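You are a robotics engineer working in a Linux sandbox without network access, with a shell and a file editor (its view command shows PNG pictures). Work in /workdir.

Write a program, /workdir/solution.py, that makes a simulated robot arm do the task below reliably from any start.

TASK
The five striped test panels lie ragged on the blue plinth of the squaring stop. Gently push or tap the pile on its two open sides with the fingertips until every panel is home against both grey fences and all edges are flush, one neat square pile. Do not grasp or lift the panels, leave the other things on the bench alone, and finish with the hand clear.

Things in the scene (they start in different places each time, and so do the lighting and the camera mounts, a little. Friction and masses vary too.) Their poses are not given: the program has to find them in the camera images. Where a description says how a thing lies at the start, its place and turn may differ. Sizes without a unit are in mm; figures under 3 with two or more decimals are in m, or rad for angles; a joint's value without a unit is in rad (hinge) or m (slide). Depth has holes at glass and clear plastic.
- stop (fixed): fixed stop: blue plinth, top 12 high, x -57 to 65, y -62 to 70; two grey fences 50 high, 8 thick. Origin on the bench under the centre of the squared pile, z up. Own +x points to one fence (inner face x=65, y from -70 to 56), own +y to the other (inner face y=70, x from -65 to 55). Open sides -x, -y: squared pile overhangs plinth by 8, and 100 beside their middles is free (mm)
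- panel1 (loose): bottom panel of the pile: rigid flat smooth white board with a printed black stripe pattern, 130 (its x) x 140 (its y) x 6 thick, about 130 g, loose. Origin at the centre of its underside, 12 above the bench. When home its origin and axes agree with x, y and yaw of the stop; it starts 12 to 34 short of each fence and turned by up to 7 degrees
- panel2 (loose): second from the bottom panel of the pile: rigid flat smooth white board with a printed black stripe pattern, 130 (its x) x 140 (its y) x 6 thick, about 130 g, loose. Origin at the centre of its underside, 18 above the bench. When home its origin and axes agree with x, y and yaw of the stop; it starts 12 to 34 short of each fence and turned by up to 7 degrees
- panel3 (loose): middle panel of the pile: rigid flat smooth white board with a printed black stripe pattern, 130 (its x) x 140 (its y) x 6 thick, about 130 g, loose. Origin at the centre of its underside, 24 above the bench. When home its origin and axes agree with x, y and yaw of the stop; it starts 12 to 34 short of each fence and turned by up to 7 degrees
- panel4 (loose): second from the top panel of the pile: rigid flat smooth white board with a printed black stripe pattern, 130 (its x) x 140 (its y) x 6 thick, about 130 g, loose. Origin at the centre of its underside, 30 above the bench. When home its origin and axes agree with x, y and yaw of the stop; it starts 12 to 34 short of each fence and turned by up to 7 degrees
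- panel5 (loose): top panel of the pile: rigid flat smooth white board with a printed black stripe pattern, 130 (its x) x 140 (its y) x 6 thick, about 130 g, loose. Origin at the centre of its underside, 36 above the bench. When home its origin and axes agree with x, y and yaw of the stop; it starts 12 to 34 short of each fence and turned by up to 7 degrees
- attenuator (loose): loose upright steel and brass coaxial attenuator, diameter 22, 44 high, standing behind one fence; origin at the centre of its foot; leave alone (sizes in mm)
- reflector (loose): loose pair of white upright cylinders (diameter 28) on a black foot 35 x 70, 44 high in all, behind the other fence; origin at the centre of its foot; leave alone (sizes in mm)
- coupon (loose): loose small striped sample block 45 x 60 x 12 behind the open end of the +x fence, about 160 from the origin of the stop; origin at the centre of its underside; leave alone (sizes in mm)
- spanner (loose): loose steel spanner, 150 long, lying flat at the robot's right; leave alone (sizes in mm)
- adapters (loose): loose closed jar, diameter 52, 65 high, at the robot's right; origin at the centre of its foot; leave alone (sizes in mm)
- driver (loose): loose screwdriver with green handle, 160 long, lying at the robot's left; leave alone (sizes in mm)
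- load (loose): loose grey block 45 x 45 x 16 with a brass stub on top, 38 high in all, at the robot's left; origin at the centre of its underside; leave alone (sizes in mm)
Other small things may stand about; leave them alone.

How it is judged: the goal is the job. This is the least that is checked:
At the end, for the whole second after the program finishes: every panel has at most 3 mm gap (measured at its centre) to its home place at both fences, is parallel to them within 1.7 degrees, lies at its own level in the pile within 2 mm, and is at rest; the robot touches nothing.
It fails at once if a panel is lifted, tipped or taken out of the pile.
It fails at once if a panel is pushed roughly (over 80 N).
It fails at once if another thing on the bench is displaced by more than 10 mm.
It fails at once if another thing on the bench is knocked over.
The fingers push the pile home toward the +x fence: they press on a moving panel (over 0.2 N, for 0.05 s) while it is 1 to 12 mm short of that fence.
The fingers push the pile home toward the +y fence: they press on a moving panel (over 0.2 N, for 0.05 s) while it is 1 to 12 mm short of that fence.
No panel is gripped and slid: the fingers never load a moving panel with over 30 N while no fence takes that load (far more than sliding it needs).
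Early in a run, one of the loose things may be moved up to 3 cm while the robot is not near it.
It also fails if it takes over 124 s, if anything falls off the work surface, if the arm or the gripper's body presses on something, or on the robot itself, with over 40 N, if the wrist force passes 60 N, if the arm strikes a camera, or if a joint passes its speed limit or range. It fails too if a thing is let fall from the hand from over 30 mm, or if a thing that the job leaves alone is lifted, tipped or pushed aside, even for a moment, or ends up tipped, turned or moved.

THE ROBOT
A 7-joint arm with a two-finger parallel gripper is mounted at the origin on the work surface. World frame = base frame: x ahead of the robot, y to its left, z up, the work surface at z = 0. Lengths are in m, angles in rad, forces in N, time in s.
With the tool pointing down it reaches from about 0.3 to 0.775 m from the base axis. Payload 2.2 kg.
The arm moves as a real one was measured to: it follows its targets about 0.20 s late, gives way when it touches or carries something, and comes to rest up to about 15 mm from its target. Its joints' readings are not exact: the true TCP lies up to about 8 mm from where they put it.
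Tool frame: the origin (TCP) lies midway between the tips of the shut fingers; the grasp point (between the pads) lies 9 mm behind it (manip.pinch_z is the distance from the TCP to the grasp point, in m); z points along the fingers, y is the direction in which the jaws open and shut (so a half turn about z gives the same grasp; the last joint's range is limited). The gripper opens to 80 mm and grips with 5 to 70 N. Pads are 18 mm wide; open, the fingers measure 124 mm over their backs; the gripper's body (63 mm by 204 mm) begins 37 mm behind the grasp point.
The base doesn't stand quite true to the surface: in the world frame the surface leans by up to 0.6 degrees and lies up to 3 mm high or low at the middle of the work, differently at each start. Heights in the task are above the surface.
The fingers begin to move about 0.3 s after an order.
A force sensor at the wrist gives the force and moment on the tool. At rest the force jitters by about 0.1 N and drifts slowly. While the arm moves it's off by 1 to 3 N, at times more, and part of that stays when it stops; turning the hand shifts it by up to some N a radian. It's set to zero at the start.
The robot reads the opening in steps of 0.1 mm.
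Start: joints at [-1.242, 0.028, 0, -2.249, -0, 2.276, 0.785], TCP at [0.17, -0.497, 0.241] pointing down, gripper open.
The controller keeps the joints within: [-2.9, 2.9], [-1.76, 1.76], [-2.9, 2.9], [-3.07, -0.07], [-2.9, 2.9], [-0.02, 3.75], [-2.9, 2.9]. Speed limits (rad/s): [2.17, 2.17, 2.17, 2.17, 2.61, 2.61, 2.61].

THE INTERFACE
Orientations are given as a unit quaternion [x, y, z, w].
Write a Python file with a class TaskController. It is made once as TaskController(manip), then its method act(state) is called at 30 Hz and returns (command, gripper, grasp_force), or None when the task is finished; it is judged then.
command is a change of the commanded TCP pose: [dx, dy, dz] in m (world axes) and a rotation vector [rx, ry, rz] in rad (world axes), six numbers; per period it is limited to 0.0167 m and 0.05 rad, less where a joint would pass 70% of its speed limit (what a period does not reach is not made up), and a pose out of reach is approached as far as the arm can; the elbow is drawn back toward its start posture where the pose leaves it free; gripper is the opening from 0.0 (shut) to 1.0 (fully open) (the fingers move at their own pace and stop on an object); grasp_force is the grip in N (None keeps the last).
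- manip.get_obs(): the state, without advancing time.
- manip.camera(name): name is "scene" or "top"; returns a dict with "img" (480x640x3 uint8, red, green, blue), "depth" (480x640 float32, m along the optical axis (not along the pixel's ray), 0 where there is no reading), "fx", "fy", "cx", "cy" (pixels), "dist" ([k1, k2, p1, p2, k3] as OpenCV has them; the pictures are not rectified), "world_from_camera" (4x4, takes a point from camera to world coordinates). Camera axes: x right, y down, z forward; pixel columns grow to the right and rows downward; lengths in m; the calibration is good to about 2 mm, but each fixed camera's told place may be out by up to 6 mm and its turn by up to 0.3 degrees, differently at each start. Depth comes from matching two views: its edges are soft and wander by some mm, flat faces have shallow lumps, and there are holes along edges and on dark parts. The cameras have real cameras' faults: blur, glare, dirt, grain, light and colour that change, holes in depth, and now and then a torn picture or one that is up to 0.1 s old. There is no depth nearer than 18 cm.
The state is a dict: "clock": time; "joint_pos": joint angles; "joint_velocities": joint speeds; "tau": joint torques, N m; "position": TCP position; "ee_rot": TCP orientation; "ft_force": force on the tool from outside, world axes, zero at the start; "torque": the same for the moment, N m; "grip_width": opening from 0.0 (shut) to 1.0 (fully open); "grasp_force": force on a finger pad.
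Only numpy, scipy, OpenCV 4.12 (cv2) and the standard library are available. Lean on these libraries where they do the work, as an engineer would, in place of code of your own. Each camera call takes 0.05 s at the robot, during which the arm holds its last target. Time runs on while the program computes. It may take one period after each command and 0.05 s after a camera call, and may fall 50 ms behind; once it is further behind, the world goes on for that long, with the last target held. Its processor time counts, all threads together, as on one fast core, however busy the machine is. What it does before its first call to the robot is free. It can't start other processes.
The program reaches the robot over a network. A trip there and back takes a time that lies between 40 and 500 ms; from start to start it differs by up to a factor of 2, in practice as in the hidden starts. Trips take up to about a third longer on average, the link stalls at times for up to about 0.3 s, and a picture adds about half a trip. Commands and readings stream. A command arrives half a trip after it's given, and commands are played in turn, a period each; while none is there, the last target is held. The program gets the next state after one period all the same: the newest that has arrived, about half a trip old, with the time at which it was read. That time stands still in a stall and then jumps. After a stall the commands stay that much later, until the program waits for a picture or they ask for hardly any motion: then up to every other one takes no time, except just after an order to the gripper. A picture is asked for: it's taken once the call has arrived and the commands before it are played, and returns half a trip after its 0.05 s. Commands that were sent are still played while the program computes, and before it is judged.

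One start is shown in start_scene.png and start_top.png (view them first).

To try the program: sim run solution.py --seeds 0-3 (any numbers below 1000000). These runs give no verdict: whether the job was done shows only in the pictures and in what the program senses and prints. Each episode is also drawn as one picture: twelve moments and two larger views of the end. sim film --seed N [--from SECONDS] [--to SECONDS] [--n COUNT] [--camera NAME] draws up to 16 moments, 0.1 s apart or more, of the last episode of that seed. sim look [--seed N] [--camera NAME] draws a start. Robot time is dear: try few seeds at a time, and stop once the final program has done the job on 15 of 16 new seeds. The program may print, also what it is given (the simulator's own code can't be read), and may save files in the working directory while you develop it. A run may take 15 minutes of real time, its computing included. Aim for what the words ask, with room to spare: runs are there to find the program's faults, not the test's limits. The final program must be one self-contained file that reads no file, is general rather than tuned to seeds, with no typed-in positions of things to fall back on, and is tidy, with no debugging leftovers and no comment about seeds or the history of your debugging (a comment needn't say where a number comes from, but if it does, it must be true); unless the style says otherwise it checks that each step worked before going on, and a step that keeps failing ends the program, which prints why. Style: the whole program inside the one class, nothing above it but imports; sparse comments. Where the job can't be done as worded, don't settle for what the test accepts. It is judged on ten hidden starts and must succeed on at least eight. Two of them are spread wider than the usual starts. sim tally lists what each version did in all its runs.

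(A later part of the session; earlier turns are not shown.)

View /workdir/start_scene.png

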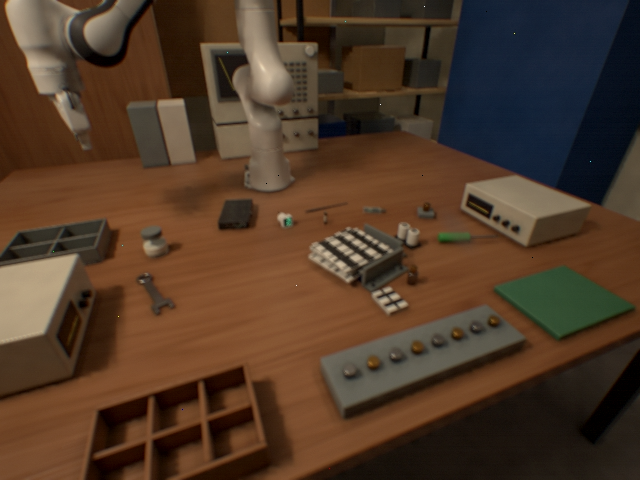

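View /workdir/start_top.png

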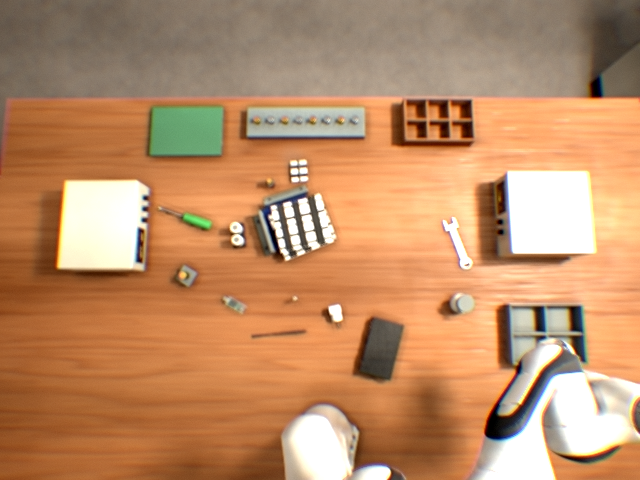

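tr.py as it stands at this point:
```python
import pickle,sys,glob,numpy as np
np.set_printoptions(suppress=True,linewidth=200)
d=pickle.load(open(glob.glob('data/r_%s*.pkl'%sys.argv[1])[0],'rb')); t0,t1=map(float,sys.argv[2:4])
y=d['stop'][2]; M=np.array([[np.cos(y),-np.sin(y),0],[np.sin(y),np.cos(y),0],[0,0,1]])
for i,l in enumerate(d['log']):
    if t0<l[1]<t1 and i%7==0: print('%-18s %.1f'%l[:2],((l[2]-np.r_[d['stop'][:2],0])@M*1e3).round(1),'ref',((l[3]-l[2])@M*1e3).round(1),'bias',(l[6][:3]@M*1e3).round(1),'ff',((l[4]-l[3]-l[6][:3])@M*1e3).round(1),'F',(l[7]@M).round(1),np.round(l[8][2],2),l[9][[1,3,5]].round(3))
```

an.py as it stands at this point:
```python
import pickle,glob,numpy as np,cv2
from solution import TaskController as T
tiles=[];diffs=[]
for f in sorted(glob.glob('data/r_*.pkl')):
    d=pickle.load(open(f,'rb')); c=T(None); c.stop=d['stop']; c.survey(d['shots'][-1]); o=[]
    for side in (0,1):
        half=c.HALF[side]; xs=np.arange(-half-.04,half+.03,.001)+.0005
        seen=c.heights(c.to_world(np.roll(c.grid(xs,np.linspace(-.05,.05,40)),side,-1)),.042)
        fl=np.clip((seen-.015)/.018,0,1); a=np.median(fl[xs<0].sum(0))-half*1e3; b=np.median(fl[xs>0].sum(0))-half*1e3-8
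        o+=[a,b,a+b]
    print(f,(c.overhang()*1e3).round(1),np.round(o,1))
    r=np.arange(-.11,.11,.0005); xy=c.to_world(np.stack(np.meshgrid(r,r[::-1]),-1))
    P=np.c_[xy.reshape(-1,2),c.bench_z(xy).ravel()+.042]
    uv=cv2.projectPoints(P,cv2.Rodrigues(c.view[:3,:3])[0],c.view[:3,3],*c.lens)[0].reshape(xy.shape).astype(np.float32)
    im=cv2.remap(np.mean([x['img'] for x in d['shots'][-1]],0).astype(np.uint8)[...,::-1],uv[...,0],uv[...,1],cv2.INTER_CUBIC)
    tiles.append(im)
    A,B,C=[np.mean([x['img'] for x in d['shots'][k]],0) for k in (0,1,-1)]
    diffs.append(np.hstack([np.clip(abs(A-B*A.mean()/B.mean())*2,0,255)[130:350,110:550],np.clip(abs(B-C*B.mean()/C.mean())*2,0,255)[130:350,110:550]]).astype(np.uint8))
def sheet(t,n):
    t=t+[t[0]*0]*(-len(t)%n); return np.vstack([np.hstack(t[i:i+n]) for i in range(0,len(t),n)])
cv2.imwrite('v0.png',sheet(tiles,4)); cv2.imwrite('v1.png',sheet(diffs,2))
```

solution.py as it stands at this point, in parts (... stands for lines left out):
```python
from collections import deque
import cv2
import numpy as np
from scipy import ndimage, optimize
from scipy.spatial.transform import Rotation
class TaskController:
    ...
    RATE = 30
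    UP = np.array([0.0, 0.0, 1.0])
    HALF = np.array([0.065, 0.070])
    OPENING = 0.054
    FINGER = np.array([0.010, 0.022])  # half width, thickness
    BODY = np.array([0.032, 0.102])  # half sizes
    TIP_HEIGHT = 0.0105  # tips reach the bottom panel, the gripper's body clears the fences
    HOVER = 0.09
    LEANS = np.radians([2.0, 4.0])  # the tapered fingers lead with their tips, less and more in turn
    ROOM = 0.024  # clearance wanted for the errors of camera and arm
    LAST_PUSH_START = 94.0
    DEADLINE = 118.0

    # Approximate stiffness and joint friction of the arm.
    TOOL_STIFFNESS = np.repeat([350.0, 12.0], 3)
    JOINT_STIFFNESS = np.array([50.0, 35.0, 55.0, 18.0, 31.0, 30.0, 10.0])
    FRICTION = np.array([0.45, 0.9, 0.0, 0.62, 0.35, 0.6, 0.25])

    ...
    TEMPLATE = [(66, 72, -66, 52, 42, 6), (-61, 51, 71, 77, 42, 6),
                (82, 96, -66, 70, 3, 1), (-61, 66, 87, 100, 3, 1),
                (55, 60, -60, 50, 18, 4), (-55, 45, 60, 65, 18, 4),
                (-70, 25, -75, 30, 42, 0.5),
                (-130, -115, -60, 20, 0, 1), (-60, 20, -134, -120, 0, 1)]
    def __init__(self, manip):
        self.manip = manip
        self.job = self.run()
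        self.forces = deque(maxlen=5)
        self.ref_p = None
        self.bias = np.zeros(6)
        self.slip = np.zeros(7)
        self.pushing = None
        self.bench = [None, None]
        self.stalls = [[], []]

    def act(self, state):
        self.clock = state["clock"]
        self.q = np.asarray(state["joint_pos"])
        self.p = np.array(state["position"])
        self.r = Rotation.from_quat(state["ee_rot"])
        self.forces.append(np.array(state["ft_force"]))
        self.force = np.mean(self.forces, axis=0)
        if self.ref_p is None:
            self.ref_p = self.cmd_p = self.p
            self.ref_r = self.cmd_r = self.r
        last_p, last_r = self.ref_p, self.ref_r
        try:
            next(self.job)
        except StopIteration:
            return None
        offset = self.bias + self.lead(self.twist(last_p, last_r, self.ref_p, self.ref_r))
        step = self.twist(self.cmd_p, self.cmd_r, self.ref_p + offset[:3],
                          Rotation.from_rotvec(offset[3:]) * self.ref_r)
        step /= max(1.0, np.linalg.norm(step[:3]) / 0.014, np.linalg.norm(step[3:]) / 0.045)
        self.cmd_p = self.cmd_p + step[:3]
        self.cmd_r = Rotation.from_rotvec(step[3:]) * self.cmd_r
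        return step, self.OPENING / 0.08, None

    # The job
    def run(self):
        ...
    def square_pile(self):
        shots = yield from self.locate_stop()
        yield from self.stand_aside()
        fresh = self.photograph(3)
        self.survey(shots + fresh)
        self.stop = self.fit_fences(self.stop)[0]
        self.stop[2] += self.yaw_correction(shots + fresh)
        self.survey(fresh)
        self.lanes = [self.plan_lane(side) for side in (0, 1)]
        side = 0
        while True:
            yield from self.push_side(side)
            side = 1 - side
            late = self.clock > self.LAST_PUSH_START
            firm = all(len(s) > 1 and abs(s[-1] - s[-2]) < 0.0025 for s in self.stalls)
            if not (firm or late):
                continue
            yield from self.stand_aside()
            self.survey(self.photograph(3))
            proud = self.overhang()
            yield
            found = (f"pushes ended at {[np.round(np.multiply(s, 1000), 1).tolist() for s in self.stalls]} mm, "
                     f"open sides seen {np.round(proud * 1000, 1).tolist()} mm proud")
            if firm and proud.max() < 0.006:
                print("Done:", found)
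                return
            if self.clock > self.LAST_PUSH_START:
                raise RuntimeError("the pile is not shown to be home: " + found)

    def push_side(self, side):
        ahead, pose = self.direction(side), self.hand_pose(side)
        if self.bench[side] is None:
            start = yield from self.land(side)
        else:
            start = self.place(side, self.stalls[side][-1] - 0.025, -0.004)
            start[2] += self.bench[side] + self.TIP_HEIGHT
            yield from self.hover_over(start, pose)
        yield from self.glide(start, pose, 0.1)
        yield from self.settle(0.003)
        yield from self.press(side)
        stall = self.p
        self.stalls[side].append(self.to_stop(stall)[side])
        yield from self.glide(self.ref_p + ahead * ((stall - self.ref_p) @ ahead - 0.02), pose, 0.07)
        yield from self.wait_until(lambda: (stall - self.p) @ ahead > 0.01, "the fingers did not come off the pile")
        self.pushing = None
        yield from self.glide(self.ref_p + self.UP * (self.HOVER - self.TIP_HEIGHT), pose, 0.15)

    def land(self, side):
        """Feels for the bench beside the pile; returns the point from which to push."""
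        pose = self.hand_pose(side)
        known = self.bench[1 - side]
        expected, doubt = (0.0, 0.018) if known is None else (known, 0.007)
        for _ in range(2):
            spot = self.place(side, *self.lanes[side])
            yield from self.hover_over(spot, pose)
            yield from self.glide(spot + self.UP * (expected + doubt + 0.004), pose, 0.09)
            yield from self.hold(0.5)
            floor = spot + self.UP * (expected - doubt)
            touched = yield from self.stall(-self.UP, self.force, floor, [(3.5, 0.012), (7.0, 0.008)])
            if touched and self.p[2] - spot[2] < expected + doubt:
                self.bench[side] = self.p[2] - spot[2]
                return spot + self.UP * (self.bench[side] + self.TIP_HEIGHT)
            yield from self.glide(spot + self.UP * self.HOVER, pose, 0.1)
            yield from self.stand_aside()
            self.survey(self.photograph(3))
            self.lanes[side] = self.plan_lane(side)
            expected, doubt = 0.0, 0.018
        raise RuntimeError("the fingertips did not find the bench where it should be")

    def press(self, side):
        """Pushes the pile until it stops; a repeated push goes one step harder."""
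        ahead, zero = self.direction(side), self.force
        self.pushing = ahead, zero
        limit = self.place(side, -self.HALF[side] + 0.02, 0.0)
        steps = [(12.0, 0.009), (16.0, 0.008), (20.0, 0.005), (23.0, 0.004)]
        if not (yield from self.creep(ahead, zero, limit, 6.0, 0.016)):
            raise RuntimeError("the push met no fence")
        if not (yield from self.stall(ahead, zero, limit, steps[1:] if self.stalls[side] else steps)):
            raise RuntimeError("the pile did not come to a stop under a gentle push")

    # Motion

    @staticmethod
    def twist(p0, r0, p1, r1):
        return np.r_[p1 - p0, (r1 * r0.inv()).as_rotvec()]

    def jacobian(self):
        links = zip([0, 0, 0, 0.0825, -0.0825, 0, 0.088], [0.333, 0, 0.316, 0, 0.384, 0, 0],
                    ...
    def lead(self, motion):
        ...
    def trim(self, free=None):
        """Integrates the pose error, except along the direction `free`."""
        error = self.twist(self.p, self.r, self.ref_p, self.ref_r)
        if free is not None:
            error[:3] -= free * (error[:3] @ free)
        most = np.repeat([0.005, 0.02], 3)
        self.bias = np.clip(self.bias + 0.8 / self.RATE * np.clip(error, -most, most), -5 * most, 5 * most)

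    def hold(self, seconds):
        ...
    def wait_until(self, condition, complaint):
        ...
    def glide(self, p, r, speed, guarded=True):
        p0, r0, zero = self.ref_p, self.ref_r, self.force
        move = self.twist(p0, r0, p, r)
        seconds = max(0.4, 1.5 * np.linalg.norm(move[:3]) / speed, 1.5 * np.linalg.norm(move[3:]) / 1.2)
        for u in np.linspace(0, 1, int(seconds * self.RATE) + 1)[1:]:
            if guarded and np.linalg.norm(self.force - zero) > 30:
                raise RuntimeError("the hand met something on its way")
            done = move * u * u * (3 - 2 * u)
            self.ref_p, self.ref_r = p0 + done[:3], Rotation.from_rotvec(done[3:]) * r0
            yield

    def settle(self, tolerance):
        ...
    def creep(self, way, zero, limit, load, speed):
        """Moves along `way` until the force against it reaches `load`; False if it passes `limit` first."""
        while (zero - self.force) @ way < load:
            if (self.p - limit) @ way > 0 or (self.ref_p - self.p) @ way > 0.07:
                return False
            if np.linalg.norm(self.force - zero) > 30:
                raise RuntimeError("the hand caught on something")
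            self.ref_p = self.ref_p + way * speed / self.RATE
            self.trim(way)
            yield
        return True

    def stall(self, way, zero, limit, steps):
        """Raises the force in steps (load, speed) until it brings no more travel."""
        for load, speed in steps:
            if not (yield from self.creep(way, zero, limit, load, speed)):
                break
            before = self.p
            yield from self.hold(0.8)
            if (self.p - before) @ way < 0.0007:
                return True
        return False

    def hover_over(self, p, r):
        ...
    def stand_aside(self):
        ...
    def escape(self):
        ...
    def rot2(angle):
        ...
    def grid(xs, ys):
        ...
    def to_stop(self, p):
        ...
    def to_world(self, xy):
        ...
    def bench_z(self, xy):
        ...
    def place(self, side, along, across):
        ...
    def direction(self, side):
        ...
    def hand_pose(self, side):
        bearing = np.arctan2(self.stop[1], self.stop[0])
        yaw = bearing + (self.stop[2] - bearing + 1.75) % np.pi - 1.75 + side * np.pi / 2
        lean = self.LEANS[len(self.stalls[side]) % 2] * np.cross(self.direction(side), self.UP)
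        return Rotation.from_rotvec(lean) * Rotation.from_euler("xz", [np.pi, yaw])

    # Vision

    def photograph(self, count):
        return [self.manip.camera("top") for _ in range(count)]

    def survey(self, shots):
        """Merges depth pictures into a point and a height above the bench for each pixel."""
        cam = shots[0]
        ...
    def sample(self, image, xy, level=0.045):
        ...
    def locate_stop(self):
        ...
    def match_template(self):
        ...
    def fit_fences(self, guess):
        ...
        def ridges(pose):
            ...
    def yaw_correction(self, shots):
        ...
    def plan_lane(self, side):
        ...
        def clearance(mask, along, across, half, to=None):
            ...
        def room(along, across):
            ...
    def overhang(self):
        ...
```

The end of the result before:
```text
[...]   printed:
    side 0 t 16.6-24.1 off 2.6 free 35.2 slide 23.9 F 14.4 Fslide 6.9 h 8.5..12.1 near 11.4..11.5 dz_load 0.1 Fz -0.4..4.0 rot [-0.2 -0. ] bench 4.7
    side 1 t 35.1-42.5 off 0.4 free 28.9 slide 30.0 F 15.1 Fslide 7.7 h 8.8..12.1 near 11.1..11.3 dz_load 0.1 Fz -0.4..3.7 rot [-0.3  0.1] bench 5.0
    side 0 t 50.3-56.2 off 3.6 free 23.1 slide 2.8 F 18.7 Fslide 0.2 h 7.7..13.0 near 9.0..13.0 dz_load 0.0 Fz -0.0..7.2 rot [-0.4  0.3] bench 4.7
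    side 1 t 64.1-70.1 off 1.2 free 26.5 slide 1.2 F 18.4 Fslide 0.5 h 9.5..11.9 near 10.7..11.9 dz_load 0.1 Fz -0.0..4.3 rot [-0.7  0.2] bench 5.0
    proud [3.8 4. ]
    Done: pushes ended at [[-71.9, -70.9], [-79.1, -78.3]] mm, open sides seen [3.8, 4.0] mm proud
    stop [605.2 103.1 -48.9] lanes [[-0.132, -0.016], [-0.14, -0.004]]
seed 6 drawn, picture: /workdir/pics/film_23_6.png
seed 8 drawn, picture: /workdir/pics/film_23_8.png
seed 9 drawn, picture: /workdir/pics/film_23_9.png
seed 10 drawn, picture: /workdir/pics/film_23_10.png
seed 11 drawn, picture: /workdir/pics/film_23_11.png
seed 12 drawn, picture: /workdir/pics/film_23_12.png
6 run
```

```bash
cd /workdir; python3 tr.py 586 46 56 ; echo; python3 tr.py 466 56 65; echo; python3 tr.py 491 18 25.5; python3 an.py
```

```text
run                46.1 [-92.5  -4.3  12.3] ref [-4.5  0.3  3. ] bias [4.8 1.  1.2] ff [ 2.3  3.1 -4.3] F [ 0.5 -0.8 -0.2] 0.04 [ 0.525 -2.305  2.88 ]
run                46.3 [-92.5  -4.3  12.3] ref [-4.5  0.3  3. ] bias [4.  1.  1.8] ff [ 2.3  3.1 -4.3] F [ 0.5 -0.9 -0.1] 0.03 [ 0.525 -2.305  2.88 ]
run                46.6 [-93.   -4.   12.2] ref [-4.  -0.   3.2] bias [3.2 1.  2.4] ff [ 2.3  3.1 -4.3] F [ 0.6 -0.7 -0.1] 0.03 [ 0.525 -2.305  2.88 ]
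run                46.8 [-93.5  -3.5  12.1] ref [-3.5 -0.5  3.2] bias [2.5 1.  3. ] ff [ 2.3  3.1 -4.3] F [ 0.9 -0.6 -0.1] 0.03 [ 0.525 -2.305  2.88 ]
run                47.0 [-93.9  -3.2  12. ] ref [-3.1 -0.8  3.3] bias [1.9 0.9 3.6] ff [ 2.3  3.1 -4.3] F [ 0.8 -0.5 -0.1] 0.04 [ 0.525 -2.305  2.88 ]
run                47.3 [-94.4  -2.9  11.9] ref [-2.6 -1.1  3.4] bias [1.4 0.7 4.2] ff [ 2.3  3.1 -4.3] F [ 0.5 -0.5 -0.2] 0.03 [ 0.525 -2.305  2.88 ]
run                47.5 [-94.7  -2.7  11.9] ref [-2.3 -1.3  3.4] bias [0.9 0.4 4.8] ff [ 2.3  3.2 -4.3] F [ 0.5 -0.6 -0.1] 0.04 [ 0.525 -2.305  2.88 ]
run                47.8 [-94.9  -2.5  11.8] ref [-2.1 -1.5  3.5] bias [0.5 0.2 5.5] ff [ 2.3  3.2 -4.3] F [ 0.5 -0.7  0. ] 0.04 [ 0.525 -2.305  2.88 ]
run                48.0 [-95.1  -2.3  11.8] ref [-1.9 -1.7  3.5] bias [ 0.1 -0.1  6.1] ff [ 2.3  3.2 -4.3] F [ 0.5 -0.7  0.1] 0.03 [ 0.525 -2.305  2.88 ]
run                48.2 [-95.2  -2.3  11.7] ref [-1.8 -1.7  3.6] bias [-0.2 -0.4  6.8] ff [ 2.3  3.2 -4.3] F [ 0.5 -0.8 -0. ] 0.03 [ 0.525 -2.305  2.88 ]
run                48.5 [-95.3  -2.3  11.7] ref [-1.7 -1.7  3.6] bias [-0.5 -0.8  7.5] ff [ 2.3  3.2 -4.3] F [ 0.4 -0.7  0. ] 0.03 [ 0.525 -2.305  2.88 ]
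run                48.7 [-95.3  -2.2  11.7] ref [-1.7 -1.8  3.6] bias [-0.9 -1.1  8.1] ff [ 2.3  3.2 -4.3] F [ 0.5 -0.7 -0. ] 0.03 [ 0.525 -2.305  2.88 ]
run                48.9 [-95.4  -2.2  11.7] ref [-1.7 -1.8  3.6] bias [-1.2 -1.4  8.8] ff [ 2.3  3.2 -4.3] F [ 0.5 -0.7 -0. ] 0.03 [ 0.525 -2.305  2.88 ]
run                49.1 [-95.3  -2.1  12. ] ref [-1.7 -1.9  3.4] bias [-1.5 -1.8  9.5] ff [ 2.3  3.2 -4.3] F [ 0.5 -0.6  0.1] 0.02 [ 0.525 -2.305  2.88 ]
run                49.4 [-95.   -1.7  12.6] ref [-2.  -2.3  2.7] bias [-1.8 -2.2 10. ] ff [ 2.3  3.2 -4.3] F [ 0.7 -0.8  0.1] 0.03 [ 0.523 -2.305  2.88 ]
run                49.6 [-94.8  -1.4  13.2] ref [-2.2 -2.6  2.1] bias [-2.2 -2.6 10.5] ff [ 2.3  3.2 -4.3] F [ 0.7 -0.7  0.1] 0.03 [ 0.522 -2.305  2.88 ]
run                49.9 [-94.7  -1.2  13.7] ref [-0.2 -2.8  1.6] bias [-2.4 -3.1 10.8] ff [ 3.   2.4 -3.7] F [ 0.7 -0.7  0.1] 0.03 [ 0.521 -2.305  2.88 ]
run                50.1 [-94.7  -1.2  14. ] ref [ 3.5 -2.8  1.2] bias [-2.4 -3.7 11.1] ff [ 3.4  1.8 -3.1] F [ 0.5 -0.5 -0. ] 0.03 [ 0.52  -2.305  2.878]
run                50.3 [-95.   -2.   14.3] ref [ 7.6 -2.   0.9] bias [-2.4 -4.1 11.3] ff [ 3.4  1.8 -3.1] F [ 0.5 -0.5 -0.2] 0.03 [ 0.518 -2.305  2.872]
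run                50.5 [-93.6  -5.8  15.7] ref [ 9.9  1.8 -0.6] bias [-2.4 -4.1 11.4] ff [ 3.4  1.7 -2.9] F [ 0.  -0.6  0.3] 0.01 [ 0.512 -2.302  2.848]
run                50.8 [-89.8  -6.9  17.3] ref [ 9.8  2.9 -2.1] bias [-2.4 -3.6 11.1] ff [ 3.4  1.8 -3.1] F [ 0.7 -0.5  0.1] 0.04 [ 0.511 -2.295  2.837]
run                51.0 [-86.6  -7.2  18.4] ref [10.4  3.2 -3.4] bias [-2.4 -3.  10.6] ff [ 3.4  1.8 -3.1] F [ 0.7 -0.8 -0. ] 0.04 [ 0.511 -2.29   2.831]
run                51.1 [-85.2  -7.3  19. ] ref [12.7  3.3 -3.9] bias [-2.4 -2.4  9.9] ff [ 3.4  1.7 -3.1] F [ 0.7 -0.9 -0.1] 0.03 [ 0.511 -2.287  2.83 ]
run                51.5 [-80.4  -6.9  21. ] ref [11.6  2.9 -6. ] bias [-2.4 -1.9  9. ] ff [ 3.4  1.7 -3. ] F [ 0.6 -0.6  0.1] 0.03 [ 0.511 -2.279  2.825]
run                51.7 [-78.2  -6.7  21.9] ref [13.2  2.7 -7. ] bias [-2.4 -1.3  8.1] ff [ 3.4  1.7 -3. ] F [ 0.5 -0.6  0.2] 0.02 [ 0.511 -2.275  2.824]
run                52.0 [-75.4  -6.5  22.9] ref [14.1  2.5 -8. ] bias [-2.5 -0.8  7.2] ff [ 3.4  1.7 -2.9] F [ 0.3 -0.8  0.4] 0.03 [ 0.512 -2.271  2.823]
run                52.2 [-74.8  -6.5  22.8] ref [17.3  2.5 -7.9] bias [-2.5 -0.4  6.2] ff [ 3.4  1.4 -2.2] F [-1.3 -1.3  1.8] 0.11 [ 0.513 -2.268  2.82 ]
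run                52.4 [-74.3  -6.5  22.8] ref [20.5  2.5 -8. ] bias [-2.5  0.1  5.3] ff [ 3.4  1.1 -1.6] F [-2.9 -1.8  2.9] 0.15 [ 0.514 -2.266  2.817]
run                52.6 [-73.   -6.6  22.8] ref [23.   2.6 -8. ] bias [-2.5  0.6  4.4] ff [ 3.4  0.9 -1.1] F [-4.  -2.4  3.2] 0.16 [ 0.515 -2.262  2.814]
run                52.9 [-71.9  -6.6  22.8] ref [24.5  2.6 -8. ] bias [-2.5  1.   3.4] ff [ 3.5  0.5 -0.1] F [-6.2 -2.9  4.5] 0.15 [ 0.516 -2.26   2.814]
run                53.1 [-71.8  -6.6  22.8] ref [26.3  2.6 -8.1] bias [-2.5  1.5  2.5] ff [3.5 0.3 0.5] F [-7.7 -3.3  5.1] 0.15 [ 0.516 -2.26   2.814]
run                53.4 [-71.6  -6.6  22.8] ref [27.9  2.6 -8.1] bias [-2.6  2.   1.6] ff [ 3.5 -0.   1.3] F [-9.6 -3.7  6.1] 0.2 [ 0.517 -2.259  2.814]
run                53.5 [-71.5  -6.6  22.8] ref [29.7  2.6 -8.1] bias [-2.6  2.5  0.6] ff [ 3.5 -0.2  1.7] F [-10.6  -3.9   6.6] 0.2 [ 0.517 -2.259  2.814]
run                53.8 [-71.4  -6.6  22.8] ref [31.4  2.6 -8.2] bias [-2.6  3.  -0.3] ff [ 3.5 -0.3  2. ] F [-11.3  -4.2   6.7] 0.2 [ 0.517 -2.259  2.814]
run                54.0 [-71.3  -6.6  22.8] ref [33.2  2.6 -8.2] bias [-2.6  3.5 -1.2] ff [ 3.5 -0.4  2.3] F [-12.   -4.5   6.9] 0.22 [ 0.517 -2.259  2.814]
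run                54.3 [-71.3  -6.6  22.8] ref [35.   2.6 -8.2] bias [-2.6  4.  -2.2] ff [ 3.5 -0.6  2.7] F [-12.9  -4.9   7.6] 0.21 [ 0.517 -2.259  2.814]
run                54.5 [-71.2  -6.6  22.8] ref [36.9  2.6 -8.2] bias [-2.6  4.4 -3.1] ff [ 3.5 -0.8  3.1] F [-13.9  -5.4   8.3] 0.23 [ 0.517 -2.259  2.814]
run                54.7 [-71.2  -6.6  22.8] ref [38.7  2.6 -8.3] bias [-2.7  4.9 -4. ] ff [ 3.5 -0.9  3.5] F [-14.8  -5.9   9.1] 0.25 [ 0.517 -2.259  2.814]
run                55.0 [-71.1  -6.6  22.8] ref [38.9  2.6 -8.3] bias [-2.7  5.  -4.2] ff [ 3.5 -1.1  3.9] F [-15.8  -6.2   9.8] 0.26 [ 0.517 -2.259  2.814]
run                55.2 [-71.1  -6.6  22.8] ref [38.9  2.6 -8.3] bias [-2.7  5.  -4.2] ff [ 3.5 -1.2  4.1] F [-16.3  -6.7  10.2] 0.27 [ 0.517 -2.259  2.814]
run                55.4 [-71.   -6.6  22.8] ref [38.8  2.6 -8.3] bias [-2.7  5.  -4.2] ff [ 3.5 -1.4  4.6] F [-17.4  -7.   11. ] 0.28 [ 0.517 -2.258  2.814]
run                55.6 [-71.   -6.6  22.8] ref [37.7  2.6 -8.2] bias [-2.7  5.  -4.2] ff [ 0.9 -2.7  6.8] F [-17.4  -7.   11. ] 0.26 [ 0.517 -2.258  2.814]
run                55.9 [-71.   -6.6  22.8] ref [28.2  2.6 -8.2] bias [-2.7  5.  -4.2] ff [-3.4 -4.   8.8] F [-17.1  -6.8  10.5] 0.31 [ 0.517 -2.258  2.814]

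run                56.2 [-46.4 -47.5  86. ] ref [ 35.6 -38.5   4.4] bias [ 1.   1.4 -1.2] ff [-1.4 -3.6  2.9] F [1.  1.3 1. ] 0.0 [ 0.104 -2.73   2.911]
run                56.4 [-31.3 -62.9  86.6] ref [ 26.6 -29.5   3.9] bias [ 1.   1.4 -1.2] ff [-0.7 -2.5  3.7] F [-0.2  1.7  1. ] 0.01 [ 0.101 -2.732  2.911]
run                56.6 [-17.6 -78.2  86.6] ref [ 13.6 -14.9   3.9] bias [ 1.   1.4 -1.2] ff [-0.3 -1.9  3.7] F [-0.4  1.4  0.2] 0.0 [ 0.101 -2.732  2.911]
run                56.8 [ -9.1 -89.8  86.2] ref [ 5.1 -3.3  4.3] bias [ 1.   1.4 -1.2] ff [-0.4 -1.9  3.7] F [-0.3  2.1  1.1] 0.02 [ 0.1   -2.732  2.906]
run                57.1 [ -4.2 -95.2  87.2] ref [0.2 2.1 3.3] bias [ 1.   1.4 -1.2] ff [-0.4 -1.9  3.7] F [-0.5  1.8  0.8] 0.01 [ 0.099 -2.719  2.875]
run                57.3 [ -3.8 -94.1  87.9] ref [-0.2  1.  -3.6] bias [ 1.   1.5 -1.1] ff [ 3.1  2.  -3.2] F [-0.3  1.9  0.4] 0.0 [ 0.099 -2.716  2.869]
run                57.6 [ -4.2 -93.6  87.8] ref [  0.2   0.5 -22.2] bias [ 1.   1.5 -1.1] ff [ 2.8  2.8 -3.9] F [-0.9  1.9  0.3] -0.0 [ 0.099 -2.716  2.869]
run                57.8 [ -4.2 -93.6  87.8] ref [  0.2   0.5 -45.7] bias [ 1.   1.5 -1.1] ff [ 2.8  2.8 -3.9] F [-0.8  1.9  0.4] 0.0 [ 0.099 -2.716  2.869]
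run                58.0 [ -5.5 -92.   81.4] ref [  1.5  -1.1 -60. ] bias [ 1.   1.5 -1.1] ff [ 2.8  2.8 -4. ] F [-0.5  2.2  0.3] -0.0 [ 0.122 -2.711  2.885]
run                58.2 [ -6.7 -91.7  63.1] ref [  2.7  -1.4 -52.2] bias [ 1.   1.5 -1.1] ff [ 2.7  2.6 -4.1] F [-1.5  2.   0.9] -0.0 [ 0.184 -2.704  2.939]
run                58.5 [ -6.7 -92.2  39.6] ref [  2.7  -0.9 -28.9] bias [ 1.   1.5 -1.1] ff [ 2.5  2.5 -4.2] F [-1.   2.9  0.4] -0.0 [ 0.266 -2.687  3.003]
run                58.7 [ -6.2 -92.3  19.5] ref [ 2.2 -0.8 -8.8] bias [ 1.   1.5 -1.1] ff [ 2.4  2.4 -4.3] F [-0.2  2.   0.4] -0.01 [ 0.339 -2.667  3.054]
run                59.0 [ -5.6 -91.9   7.8] ref [ 1.6 -0.1  2.9] bias [ 1.1  1.5 -1. ] ff [ 2.1  2.7 -4.2] F [-0.5  1.8 -0.2] 0.0 [ 0.382 -2.651  3.08 ]
run                59.2 [ -4.8 -91.1   6.9] ref [0.8 2.8 3.8] bias [ 1.3  1.5 -0.3] ff [ 1.5  3.5 -3.8] F [-0.3  1.8  0.6] -0.0 [ 0.387 -2.648  3.083]
run                59.4 [ -4.5 -91.    7. ] ref [0.5 6.4 3.6] bias [1.4 1.5 0.4] ff [ 1.5  3.5 -3.8] F [-0.5  1.8  0.6] -0.0 [ 0.387 -2.648  3.084]
run                59.6 [ -3.5 -89.9   7.6] ref [-0.5  9.   3.1] bias [1.4 1.5 1.1] ff [ 1.5  3.5 -3.7] F [-0.7  1.6  0.5] 0.01 [ 0.387 -2.646  3.084]
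run                59.9 [ -1.7 -86.8   8.7] ref [-2.3  9.7  2. ] bias [1.1 1.5 1.5] ff [ 1.5  3.5 -3.7] F [-0.4  1.7  0.6] -0.0 [ 0.387 -2.637  3.076]
run                60.1 [ -1.1 -83.6   9.5] ref [-2.9 10.2  1.2] bias [0.6 1.5 1.8] ff [ 1.5  3.5 -3.7] F [-0.3  1.8  0.5] 0.0 [ 0.387 -2.631  3.069]
run                60.3 [ -1.7 -79.1  10.2] ref [-2.3  9.4  0.4] bias [0.1 1.5 1.9] ff [ 1.5  3.5 -3.7] F [-0.8  2.1  0.3] -0.0 [ 0.387 -2.624  3.061]
run                60.6 [ -2.8 -74.1  10.7] ref [-1.2  8.2 -0.1] bias [-0.2  1.5  2. ] ff [ 1.5  3.5 -3.7] F [-0.6  2.2  0.4] 0.0 [ 0.388 -2.617  3.053]
run                60.8 [ -3.9 -70.1  11. ] ref [-0.1  7.9 -0.3] bias [-0.3  1.5  1.9] ff [ 1.5  3.6 -3.7] F [-0.6  2.2  0.2] -0.0 [ 0.39  -2.611  3.048]
run                61.1 [ -4.5 -68.8  10.8] ref [ 0.5 10.3 -0.2] bias [-0.2  1.5  1.9] ff [ 1.5  3.5 -2.9] F [-0.7 -0.2  2.2] 0.11 [ 0.39  -2.608  3.039]
run                61.3 [ -4.7 -68.2  10.7] ref [ 0.7 13.4 -0.1] bias [-0.1  1.5  1.8] ff [ 1.6  3.5 -2.3] F [-0.7 -1.9  3.5] 0.18 [ 0.39  -2.605  3.033]
run                61.5 [ -4.7 -68.   10.7] ref [ 0.7 16.8 -0.1] bias [0.  1.5 1.8] ff [ 1.6  3.5 -1.5] F [-1.3 -4.2  5.5] 0.28 [ 0.39  -2.602  3.027]
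run                61.8 [ -4.7 -67.8  10.7] ref [ 0.7 18.5 -0.1] bias [0.2 1.5 1.8] ff [ 1.7  3.5 -0.7] F [-1.6 -6.2  6.9] 0.32 [ 0.39  -2.602  3.025]
run                62.0 [ -4.6 -67.7  10.7] ref [ 0.6 20.2 -0.1] bias [0.3 1.5 1.8] ff [ 1.7  3.5 -0.1] F [-1.7 -7.9  7.6] 0.32 [ 0.39  -2.601  3.024]
run                62.2 [ -4.6 -67.6  10.7] ref [ 0.6 22.  -0.2] bias [0.4 1.5 1.8] ff [1.8 3.5 0.2] F [-1.6 -9.1  7.4] 0.32 [ 0.39  -2.601  3.024]
run                62.5 [ -4.5 -67.6  10.8] ref [ 0.5 23.8 -0.2] bias [0.5 1.5 1.8] ff [1.8 3.5 0.5] F [ -1.1 -10.1   6.8] 0.31 [ 0.39  -2.601  3.024]
run                62.7 [ -4.5 -67.5  10.8] ref [ 0.5 25.6 -0.2] bias [0.6 1.5 1.8] ff [1.8 3.5 0.8] F [ -0.9 -11.    6.6] 0.32 [ 0.39  -2.601  3.024]
run                62.9 [ -4.5 -67.5  10.8] ref [ 0.5 27.4 -0.2] bias [0.7 1.5 1.7] ff [1.8 3.5 1.1] F [ -0.9 -12.1   7.3] 0.36 [ 0.39  -2.601  3.024]
run                63.1 [ -4.5 -67.4  10.8] ref [ 0.5 29.3 -0.2] bias [0.8 1.5 1.7] ff [1.8 3.5 1.4] F [ -0.8 -13.2   7.9] 0.39 [ 0.39  -2.601  3.024]
run                63.4 [ -4.5 -67.4  10.8] ref [ 0.5 30.8 -0.2] bias [0.9 1.5 1.7] ff [1.9 3.5 1.7] F [ -1.  -14.1   8.4] 0.41 [ 0.39  -2.601  3.024]
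run                63.6 [ -4.5 -67.4  10.8] ref [ 0.5 30.8 -0.3] bias [0.9 1.5 1.7] ff [1.9 3.5 1.7] F [ -1.2 -14.8   8.6] 0.45 [ 0.39  -2.601  3.024]
run                63.8 [ -4.5 -67.3  10.8] ref [ 0.5 30.8 -0.3] bias [0.9 1.5 1.7] ff [1.9 3.5 1.7] F [ -1.5 -15.3   8.9] 0.49 [ 0.39  -2.601  3.024]
run                64.1 [ -4.5 -67.3  10.8] ref [ 0.5 30.7 -0.3] bias [0.9 1.5 1.7] ff [1.9 3.5 1.7] F [ -1.6 -15.8   9.1] 0.48 [ 0.39  -2.601  3.024]
run                64.3 [ -4.4 -67.3  10.9] ref [ 0.4 27.4 -0.3] bias [0.9 1.5 1.7] ff [-0.2 -1.3  5.6] F [ -1.9 -16.    9.3] 0.5 [ 0.39  -2.601  3.024]
run                64.5 [ -4.4 -67.3  10.9] ref [ 0.4 14.7 -0.3] bias [0.9 1.5 1.7] ff [-1.4 -3.5  6.2] F [ -2.  -15.8   8.7] 0.5 [ 0.39  -2.601  3.024]
run                64.8 [ -4.4 -67.3  10.9] ref [ 0.4 -1.7 -0.2] bias [0.9 1.5 1.7] ff [-1.5 -3.5  3.6] F [ -1.8 -15.3   8.3] 0.44 [ 0.39  -2.601  3.024]

run                18.1 [-113.   -17.5   13.9] ref [10.6  1.5  0.1] bias [0.  1.4 1.3] ff [ 3.7  0.2 -3.7] F [-1.1  2.3 -0. ] -0.02 [ 0.346 -2.682  3.059]
run                18.3 [-109.5  -17.2   13.7] ref [10.8  1.2  0.2] bias [0.  1.6 1.4] ff [ 3.7  0.2 -3.5] F [-1.5  2.5  0.3] 0.04 [ 0.35  -2.673  3.054]
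run                18.6 [-107.8  -16.4   13.7] ref [12.8  0.4  0.2] bias [0.  1.8 1.4] ff [ 3.7  0.1 -2.9] F [-2.6  2.6  0.6] 0.05 [ 0.352 -2.667  3.046]
run                18.8 [-105.6  -16.3   13.7] ref [14.3  0.3  0.2] bias [0.  1.8 1.5] ff [ 3.7  0.1 -2.6] F [-3.2  2.4  0.6] -0.03 [ 0.354 -2.66   3.041]
run                19.1 [-102.   -16.3   13.7] ref [14.4  0.3  0.2] bias [0.  1.9 1.5] ff [ 3.7  0.1 -2.7] F [-3.   2.4  0.4] -0.03 [ 0.359 -2.651  3.038]
run                19.3 [-98.1 -16.1  13.7] ref [14.3  0.1  0.1] bias [0.  1.9 1.6] ff [ 3.7  0.1 -2.5] F [-3.3  1.8  0.1] -0.04 [ 0.363 -2.642  3.035]
run                19.4 [-95.8 -16.   13.7] ref [15.7 -0.   0.1] bias [0.  1.9 1.6] ff [ 3.7  0.1 -2.8] F [-2.9  2.3  0.1] -0.03 [ 0.366 -2.636  3.034]
run                19.8 [-91.2 -15.6  13.7] ref [14.9 -0.4  0.1] bias [0.  1.9 1.7] ff [ 3.7  0.1 -2.5] F [-3.3  2.3  0. ] -0.02 [ 0.371 -2.623  3.027]
run                19.9 [-88.8 -15.3  13.6] ref [16.2 -0.7  0.1] bias [0.  1.7 1.7] ff [ 3.7  0.1 -2.5] F [-3.2  2.3  0.1] -0.02 [ 0.374 -2.616  3.023]
run                20.2 [-84.3 -14.7  13.6] ref [15.4 -1.3  0.1] bias [0.  1.5 1.7] ff [ 3.7  0.1 -2.3] F [-3.7  2.4  0. ] -0.04 [ 0.38  -2.604  3.015]
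run                20.4 [-83.5 -14.1  13.7] ref [18.3 -1.9  0. ] bias [0.  1.2 1.8] ff [ 3.7  0.1 -1.3] F [-5.6  3.   1. ] -0.05 [ 0.38  -2.599  3.006]
run                20.6 [-83.  -13.7  13.6] ref [20.9 -2.3  0. ] bias [0.  0.8 1.8] ff [ 3.7  0.1 -0.2] F [-7.6  2.7  2.6] -0.02 [ 0.38  -2.596  3.   ]
run                20.9 [-82.8 -13.8  13.7] ref [22.8 -2.2 -0. ] bias [0.  0.4 1.8] ff [3.7 0.  0.6] F [-9.2  2.8  2.8] -0.0 [ 0.38  -2.594  2.994]
run                21.2 [-82.6 -13.8  13.7] ref [24.6 -2.2 -0.1] bias [ 0.  -0.   1.9] ff [3.7 0.  1.4] F [-10.7   2.8   2.5] 0.02 [ 0.381 -2.592  2.993]
run                21.4 [-82.4 -13.8  13.8] ref [26.6 -2.2 -0.1] bias [ 0.  -0.4  1.9] ff [3.7 0.  1.8] F [-11.5   2.9   2.3] 0.06 [ 0.381 -2.592  2.993]
run                21.6 [-82.3 -13.9  13.8] ref [28.6 -2.1 -0.2] bias [ 0.  -0.8  1.9] ff [3.7 0.  2.1] F [-12.1   3.    2.2] 0.05 [ 0.381 -2.592  2.993]
run                21.8 [-82.2 -13.9  13.8] ref [30.6 -2.1 -0.2] bias [ 0.  -1.2  1.9] ff [ 3.7 -0.   2.4] F [-12.6   3.2   2. ] 0.07 [ 0.381 -2.592  2.993]
run                22.0 [-80.9 -14.3  13.8] ref [31.4 -1.7 -0.2] bias [ 0.  -1.6  1.9] ff [3.7 0.  2.3] F [-12.4   3.    1.3] 0.09 [ 0.383 -2.588  2.993]
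run                22.3 [-79.7 -14.4  13.8] ref [31.7 -1.6 -0.2] bias [ 0.  -1.8  1.9] ff [3.7 0.  2.9] F [-13.4   3.5   1.8] 0.12 [ 0.384 -2.586  2.993]
run                22.6 [-79.5 -14.4  13.8] ref [31.5 -1.6 -0.2] bias [ 0.  -1.8  1.9] ff [3.7 0.  3.2] F [-14.1   3.6   1.8] 0.1 [ 0.384 -2.585  2.993]
run                22.8 [-78.5 -14.3  13.8] ref [30.5 -1.7 -0.2] bias [ 0.  -1.8  1.9] ff [3.7 0.  3.6] F [-14.9   3.5   2.3] 0.15 [ 0.386 -2.583  2.993]
run                23.0 [-78.  -14.3  13.8] ref [30.  -1.7 -0.2] bias [ 0.  -1.8  1.9] ff [3.7 0.  3.7] F [-14.9   3.6   2. ] 0.15 [ 0.386 -2.582  2.993]
run                23.3 [-78.  -14.3  13.8] ref [31.6 -1.7 -0.3] bias [ 0.  -2.1  1.9] ff [3.7 0.  3.7] F [-14.9   3.6   2. ] 0.17 [ 0.386 -2.582  2.993]
run                23.5 [-78.  -14.3  13.8] ref [33.5 -1.7 -0.3] bias [ 0.  -2.4  1.9] ff [3.7 0.  3.7] F [-14.9   3.7   2.1] 0.16 [ 0.386 -2.582  2.993]
run                23.7 [-78.  -14.3  13.8] ref [35.3 -1.7 -0.3] bias [ 0.  -2.7  1.9] ff [3.7 0.  3.8] F [-15.2   3.7   2.1] 0.18 [ 0.386 -2.582  2.993]
run                24.0 [-76.7 -14.2  13.8] ref [35.9 -1.8 -0.3] bias [ 0.  -3.   1.9] ff [3.7 0.1 3.7] F [-15.    3.9   1.2] 0.19 [ 0.388 -2.579  2.993]
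run                24.1 [-74.9 -13.9  13.8] ref [36.  -2.1 -0.3] bias [ 0.  -3.4  1.8] ff [3.7 0.1 3.9] F [-15.4   4.2   1.6] 0.21 [ 0.39  -2.575  2.993]
run                24.4 [-74.5 -13.7  13.8] ref [37.5 -2.3 -0.3] bias [ 0.  -3.8  1.8] ff [3.8 0.1 4.6] F [-16.6   4.    2.8] 0.28 [ 0.391 -2.574  2.993]
run                24.7 [-74.5 -13.7  13.8] ref [38.7 -2.3 -0.4] bias [ 0.  -4.1  1.8] ff [3.8 0.1 5. ] F [-17.3   4.3   2.9] 0.3 [ 0.391 -2.574  2.993]
run                24.9 [-74.4 -13.8  13.8] ref [38.7 -2.2 -0.4] bias [ 0.  -4.1  1.8] ff [3.8 0.1 5.5] F [-18.3   4.7   3.2] 0.32 [ 0.391 -2.574  2.993]
run                25.1 [-74.4 -13.8  13.9] ref [38.6 -2.2 -0.4] bias [ 0.  -4.1  1.8] ff [3.8 0.1 6. ] F [-19.3   4.7   3.4] 0.38 [ 0.391 -2.574  2.993]
run                25.4 [-74.4 -13.8  13.9] ref [38.6 -2.2 -0.4] bias [ 0.  -4.1  1.8] ff [3.8 0.1 6. ] F [-19.3   4.7   3.4] 0.39 [ 0.391 -2.574  2.993]
Traceback (most recent call last):
  File "/workdir/an.py", line 8, in <module>
    seen=c.heights(c.to_world(np.roll(c.grid(xs,np.linspace(-.05,.05,40)),side,-1)),.042)
         ^^^^^^^^^
AttributeError: 'TaskController' object has no attribute 'heights'. Did you mean: 'height'?
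```

```bash
cd /workdir; python3 - <<'E'
s=open('solution.py').read()
def rep(a,b):
    global s
    assert s.count(a)==1,a; s=s.replace(a,b)
rep("    LAST_PUSH_START","    PUSH_STEPS = [(12.0, 0.009), (16.0, 0.008), (20.0, 0.005), (23.0, 0.004)]  # force, speed\n    MOST_FORCE = 35.0\n    LAST_PUSH_START")if False else None
rep("    LAST_PUSH_START = 94.0\n","    PUSH_STEPS = [(12.0, 0.009), (16.0, 0.008), (20.0, 0.005), (23.0, 0.004)]  # force, speed\n    ALARM_FORCE = 35.0\n    LAST_PUSH_START = 94.0\n")
s=s.replace("self.force - zero) > 30","self.force - zero) > self.ALARM_FORCE")
rep("        self.stalls = [[], []]\n","        self.stalls = [[], []]\n        self.first_step = [0, 0]\n        self.seated = [False, False]\n")
rep("last_p, last_r = self.ref_p, self.ref_r","last_p, last_r, last_bias = self.ref_p, self.ref_r, self.bias")
rep("        offset = self.bias + self.lead(self.twist(last_p, last_r, self.ref_p, self.ref_r))\n",
"        motion = self.twist(last_p, last_r, self.ref_p, self.ref_r) + self.bias - last_bias\n        offset = self.bias + self.lead(motion)\n")
rep('''            late = self.clock > self.LAST_PUSH_START
            firm = all(len(s) > 1 and abs(s[-1] - s[-2]) < 0.0025 for s in self.stalls)
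            if not (firm or late):
''','''            if not all(self.seated) and self.clock < self.LAST_PUSH_START:
''')
rep('''            self.survey(self.photograph(3))
            proud''','''            self.survey(self.photograph(4))
            proud''')
rep("if firm and proud.max() < 0.006:","if all(self.seated) and proud.max() < 0.007:")
rep('''        yield from self.settle(0.003)
        yield from self.press(side)
        stall = self.p
        self.stalls[side].append(self.to_stop(stall)[side])
''','''        yield from self.settle(0.006)
        stopped = yield from self.press(side)
        stall, ends = self.p, self.stalls[side]
        ends.append(self.to_stop(stall)[side])
        level = abs(stall[2] - self.bench_z(stall[:2]) - self.bench[side] - self.TIP_HEIGHT) < 0.004
        self.seated[side] = stopped and level and len(ends) > 1 and abs(ends[-1] - ends[-2]) < 0.0025
''')
rep("            if touched and self.p","            if touched is not None and self.p")
rep("touched = yield","step = yield"); rep("if touched is not None","if step is not None")
a=s.index("    def press("); b=s.index("    # Motion")
s=s[:a]+'''    def press(self, side):
        """Pushes the pile until it stops. It may only be sticking, so the next push goes one step harder."""
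        ahead, zero = self.direction(side), self.force
        self.pushing = ahead, zero
        limit = self.place(side, -self.HALF[side] + 0.02, 0.0)
        yield from self.creep(ahead, zero, limit, 6.0, 0.016)
        steps = self.PUSH_STEPS[self.first_step[side]:]
        step = yield from self.stall(ahead, zero, limit, steps)
        if (zero - self.force) @ ahead < 6.0:
            raise RuntimeError("the push met no fence")
        self.first_step[side] = min(self.first_step[side] + 1 + (len(steps) if step is None else step), 2)
        return step is not None

'''+s[b:]
rep('''until it brings no more travel."""
        for load, speed in steps:''','''until it brings no more travel; returns that step or None."""
        for step, (load, speed) in enumerate(steps):''')
rep('''< 0.0007:
                return True
        return False''','''< 0.0007:
                return step
        return None''')
rep('''        self.bias = np.clip(self.bias + 0.8 / self.RATE * np.clip(error, -most, most), -5 * most, 5 * most)
''','''        error = np.clip(error - np.clip(error, -most / 7, most / 7), -most, most)
        self.bias = np.clip(self.bias + 0.9 / self.RATE * error, -5 * most, 5 * most)
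''')
open('solution.py','w').write(s)
w=open('wrap.txt').read()
w=w.replace("        yield from super().press(side)","        ret=yield from super().press(side)").replace("(s.bench[side]*1e3))\n","(s.bench[side]*1e3)); return ret\n")
w=w.replace("g=s.job; n=[]","g=s.sp if hasattr(s,'sp') else s.job; n=[]").replace("    def photograph","    def square_pile(s):\n        s.sp=super().square_pile(); return s.sp\n    def photograph")
open('wrap.txt','w').write(w)
E
cat solution.py wrap.txt > dev.py; rm data/r_*; sim run dev.py --seeds 9,10,11,13,14
```

```text
seed 9: ran (77.31 s, 1.32 s of it while the program computed)
  peaks (forces smoothed over 0.04 s; joint_speed as a share of its limit): {'wrist_N': 23.47, 'joint_speed': 0.5}
  printed:
    side 0 t 15.4-24.1 off 0.5 free 24.5 slide 33.0 F 16.4 Fslide 14.5 h 7.8..11.0 near 10.7..11.0 dz_load 0.2 Fz -0.1..4.3 rot [-0.3  0.3] bench 0.2
    side 1 t 34.9-41.5 off -2.5 free 36.8 slide 20.0 F 14.7 Fslide 2.5 h 8.4..10.4 near 9.8..10.1 dz_load 0.1 Fz -2.2..0.4 rot [-0.5  0.4] bench 0.8
    side 0 t 48.0-55.6 off 1.5 free 25.4 slide 1.6 F 22.2 Fslide 0.9 h 10.4..12.5 near 10.9..12.0 dz_load 0.3 Fz -0.1..10.0 rot [-0.4  0.3] bench 0.2
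    side 1 t 62.8-68.3 off -2.1 free 20.4 slide 2.0 F 18.2 Fslide 1.1 h 8.2..13.5 near 8.2..13.5 dz_load 0.2 Fz -3.7..0.8 rot [-0.3  0.5] bench 0.8
    proud [-0.4 -0.6]
    Done: pushes ended at [[-74.0, -73.0], [-82.0, -81.6]] mm, open sides seen [-0.4, -0.6] mm proud
    stop [ 491.2 -122.8    1.5] lanes [[-0.135, -0.016], [-0.137, -0.004]]
seed 10: ran (71.88 s, 1.59 s of it while the program computed)
  peaks (forces smoothed over 0.04 s; joint_speed as a share of its limit): {'wrist_N': 21.49, 'joint_speed': 0.57}
  printed:
    side 0 t 13.8-21.2 off 2.5 free 36.5 slide 24.9 F 15.0 Fslide 8.4 h 5.9..10.9 near 10.5..10.9 dz_load 0.3 Fz -0.5..2.5 rot [-0.3  0.1] bench 5.5
    side 1 t 30.9-38.4 off 2.8 free 25.9 slide 36.5 F 14.6 Fslide 7.0 h 5.0..11.0 near 10.9..11.0 dz_load 0.1 Fz -0.3..3.0 rot [-0.4  0.1] bench 6.1
    side 0 t 44.6-49.9 off 3.6 free 18.0 slide 4.3 F 19.1 Fslide 3.6 h 9.0..11.7 near 9.0..11.7 dz_load 0.3 Fz 0.0..8.3 rot [-0.5  0.5] bench 5.5
    side 1 t 57.7-63.7 off 3.9 free 25.0 slide 1.4 F 17.9 Fslide 0.6 h 9.2..11.3 near 10.6..11.3 dz_load 0.1 Fz -0.6..1.9 rot [-0.4  0.3] bench 6.1
    proud [2.9 5.4]
    Done: pushes ended at [[-72.0, -70.9], [-76.7, -75.6]] mm, open sides seen [2.9, 5.4] mm proud
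    stop [ 586.5 -102.1  -51. ] lanes [[-0.135, -0.016], [-0.14, -0.004]]
seed 11: ran (87.95 s, 1.11 s of it while the program computed)
  peaks (forces smoothed over 0.04 s; joint_speed as a share of its limit): {'wrist_N': 23.29, 'joint_speed': 0.68}
  printed:
    side 0 t 12.9-19.8 off 3.7 free 38.1 slide 29.6 F 13.9 Fslide 6.0 h 8.5..9.8 near 9.6..9.7 dz_load 0.1 Fz -0.5..7.8 rot [-0.3  0.3] bench -0.0
    side 1 t 29.4-37.1 off 11.5 free 41.6 slide 25.6 F 14.7 Fslide 4.0 h 9.8..11.0 near 10.7..11.0 dz_load 0.1 Fz -0.1..3.0 rot [-0.4  0.4] bench -0.3
    side 0 t 43.4-48.6 off 4.5 free 21.5 slide 1.7 F 18.3 Fslide 0.5 h 8.8..10.7 near 8.8..10.7 dz_load 0.2 Fz -0.5..7.9 rot [-0.2  0.3] bench -0.0
    side 1 t 55.3-60.7 off 12.2 free 24.5 slide 1.1 F 18.7 Fslide 0.7 h 9.4..11.3 near 9.5..11.0 dz_load 0.2 Fz 0.0..6.5 rot [-0.3  0.4] bench -0.3
    proud [ 7.4 -0.2]
    side 0 t 72.0-79.8 off 4.0 free 24.6 slide 1.4 F 21.0 Fslide 1.3 h 9.3..10.9 near 9.8..10.9 dz_load 0.2 Fz 0.0..9.2 rot [-0.1  0.3] bench -0.0
    proud [3.7 3. ]
    Done: pushes ended at [[-70.8, -70.0, -70.5], [-68.0, -67.3]] mm, open sides seen [3.7, 3.0] mm proud
    stop [ 466.4 -116.2  -60.7] lanes [[-0.141, -0.016], [-0.137, -0.004]]
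seed 13: ran (71.51 s, 1.89 s of it while the program computed)
  peaks (forces smoothed over 0.04 s; joint_speed as a share of its limit): {'wrist_N': 19.03, 'joint_speed': 0.7}
  printed:
    side 0 t 15.9-22.6 off 0.4 free 28.8 slide 33.7 F 15.0 Fslide 5.3 h 5.1..10.5 near 10.0..10.3 dz_load 0.1 Fz -0.4..8.7 rot [-0.4  0.1] bench 0.5
    side 1 t 32.5-39.2 off -0.2 free 40.7 slide 20.9 F 14.1 Fslide 2.9 h 7.6..11.1 near 10.6..10.8 dz_load 0.1 Fz -0.3..4.5 rot [-0.4  0.5] bench 0.3
    side 0 t 45.6-50.7 off 1.1 free 24.2 slide 1.4 F 17.6 Fslide 0.9 h 8.9..10.7 near 9.0..10.7 dz_load 0.1 Fz -0.0..8.6 rot [-0.2  0.1] bench 0.5
    side 1 t 57.0-62.7 off 0.4 free 24.5 slide 1.2 F 18.2 Fslide 0.5 h 9.6..12.8 near 9.6..10.9 dz_load 0.3 Fz -0.3..4.2 rot [-0.3  0.5] bench 0.3
    proud [1.5 1.1]
    Done: pushes ended at [[-74.1, -73.4], [-79.7, -79.1]] mm, open sides seen [1.5, 1.1] mm proud
    stop [477.5  39.6 -41. ] lanes [[-0.138, -0.016], [-0.143, -0.004]]
seed 14: ran (74.7 s, 1.19 s of it while the program computed)
  peaks (forces smoothed over 0.04 s; joint_speed as a share of its limit): {'wrist_N': 19.05, 'joint_speed': 0.5}
  printed:
    side 0 t 15.6-22.9 off 7.1 free 37.8 slide 23.2 F 15.7 Fslide 10.5 h 6.7..11.4 near 11.0..11.4 dz_load 0.3 Fz -0.8..3.8 rot [-0.6  0.2] bench 2.6
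    side 1 t 33.1-39.6 off -7.6 free 29.7 slide 24.1 F 14.8 Fslide 3.9 h 7.0..10.3 near 9.4..9.6 dz_load 0.1 Fz -1.0..0.9 rot [-0.3  0.2] bench 3.7
    side 0 t 46.0-51.7 off 8.4 free 23.3 slide 2.8 F 18.1 Fslide 1.4 h 11.5..14.6 near 11.5..13.0 dz_load 0.3 Fz -0.8..6.0 rot [-0.6  0.4] bench 2.6
    side 1 t 59.7-65.5 off -7.1 free 22.4 slide 1.2 F 18.1 Fslide 0.8 h 9.4..13.7 near 9.4..13.7 dz_load 0.1 Fz -2.7..0.5 rot [-0.3  0.4] bench 3.7
    proud [5.7 2.7]
    Done: pushes ended at [[-67.4, -66.1], [-87.1, -86.6]] mm, open sides seen [5.7, 2.7] mm proud
    stop [545.4 -24.3   8.6] lanes [[-0.132, -0.016], [-0.14, -0.004]]
seed 9 drawn, picture: /workdir/pics/film_28_9.png
seed 10 drawn, picture: /workdir/pics/film_28_10.png
seed 11 drawn, picture: /workdir/pics/film_28_11.png
seed 13 drawn, picture: /workdir/pics/film_28_13.png
seed 14 drawn, picture: /workdir/pics/film_28_14.png
5 run
```

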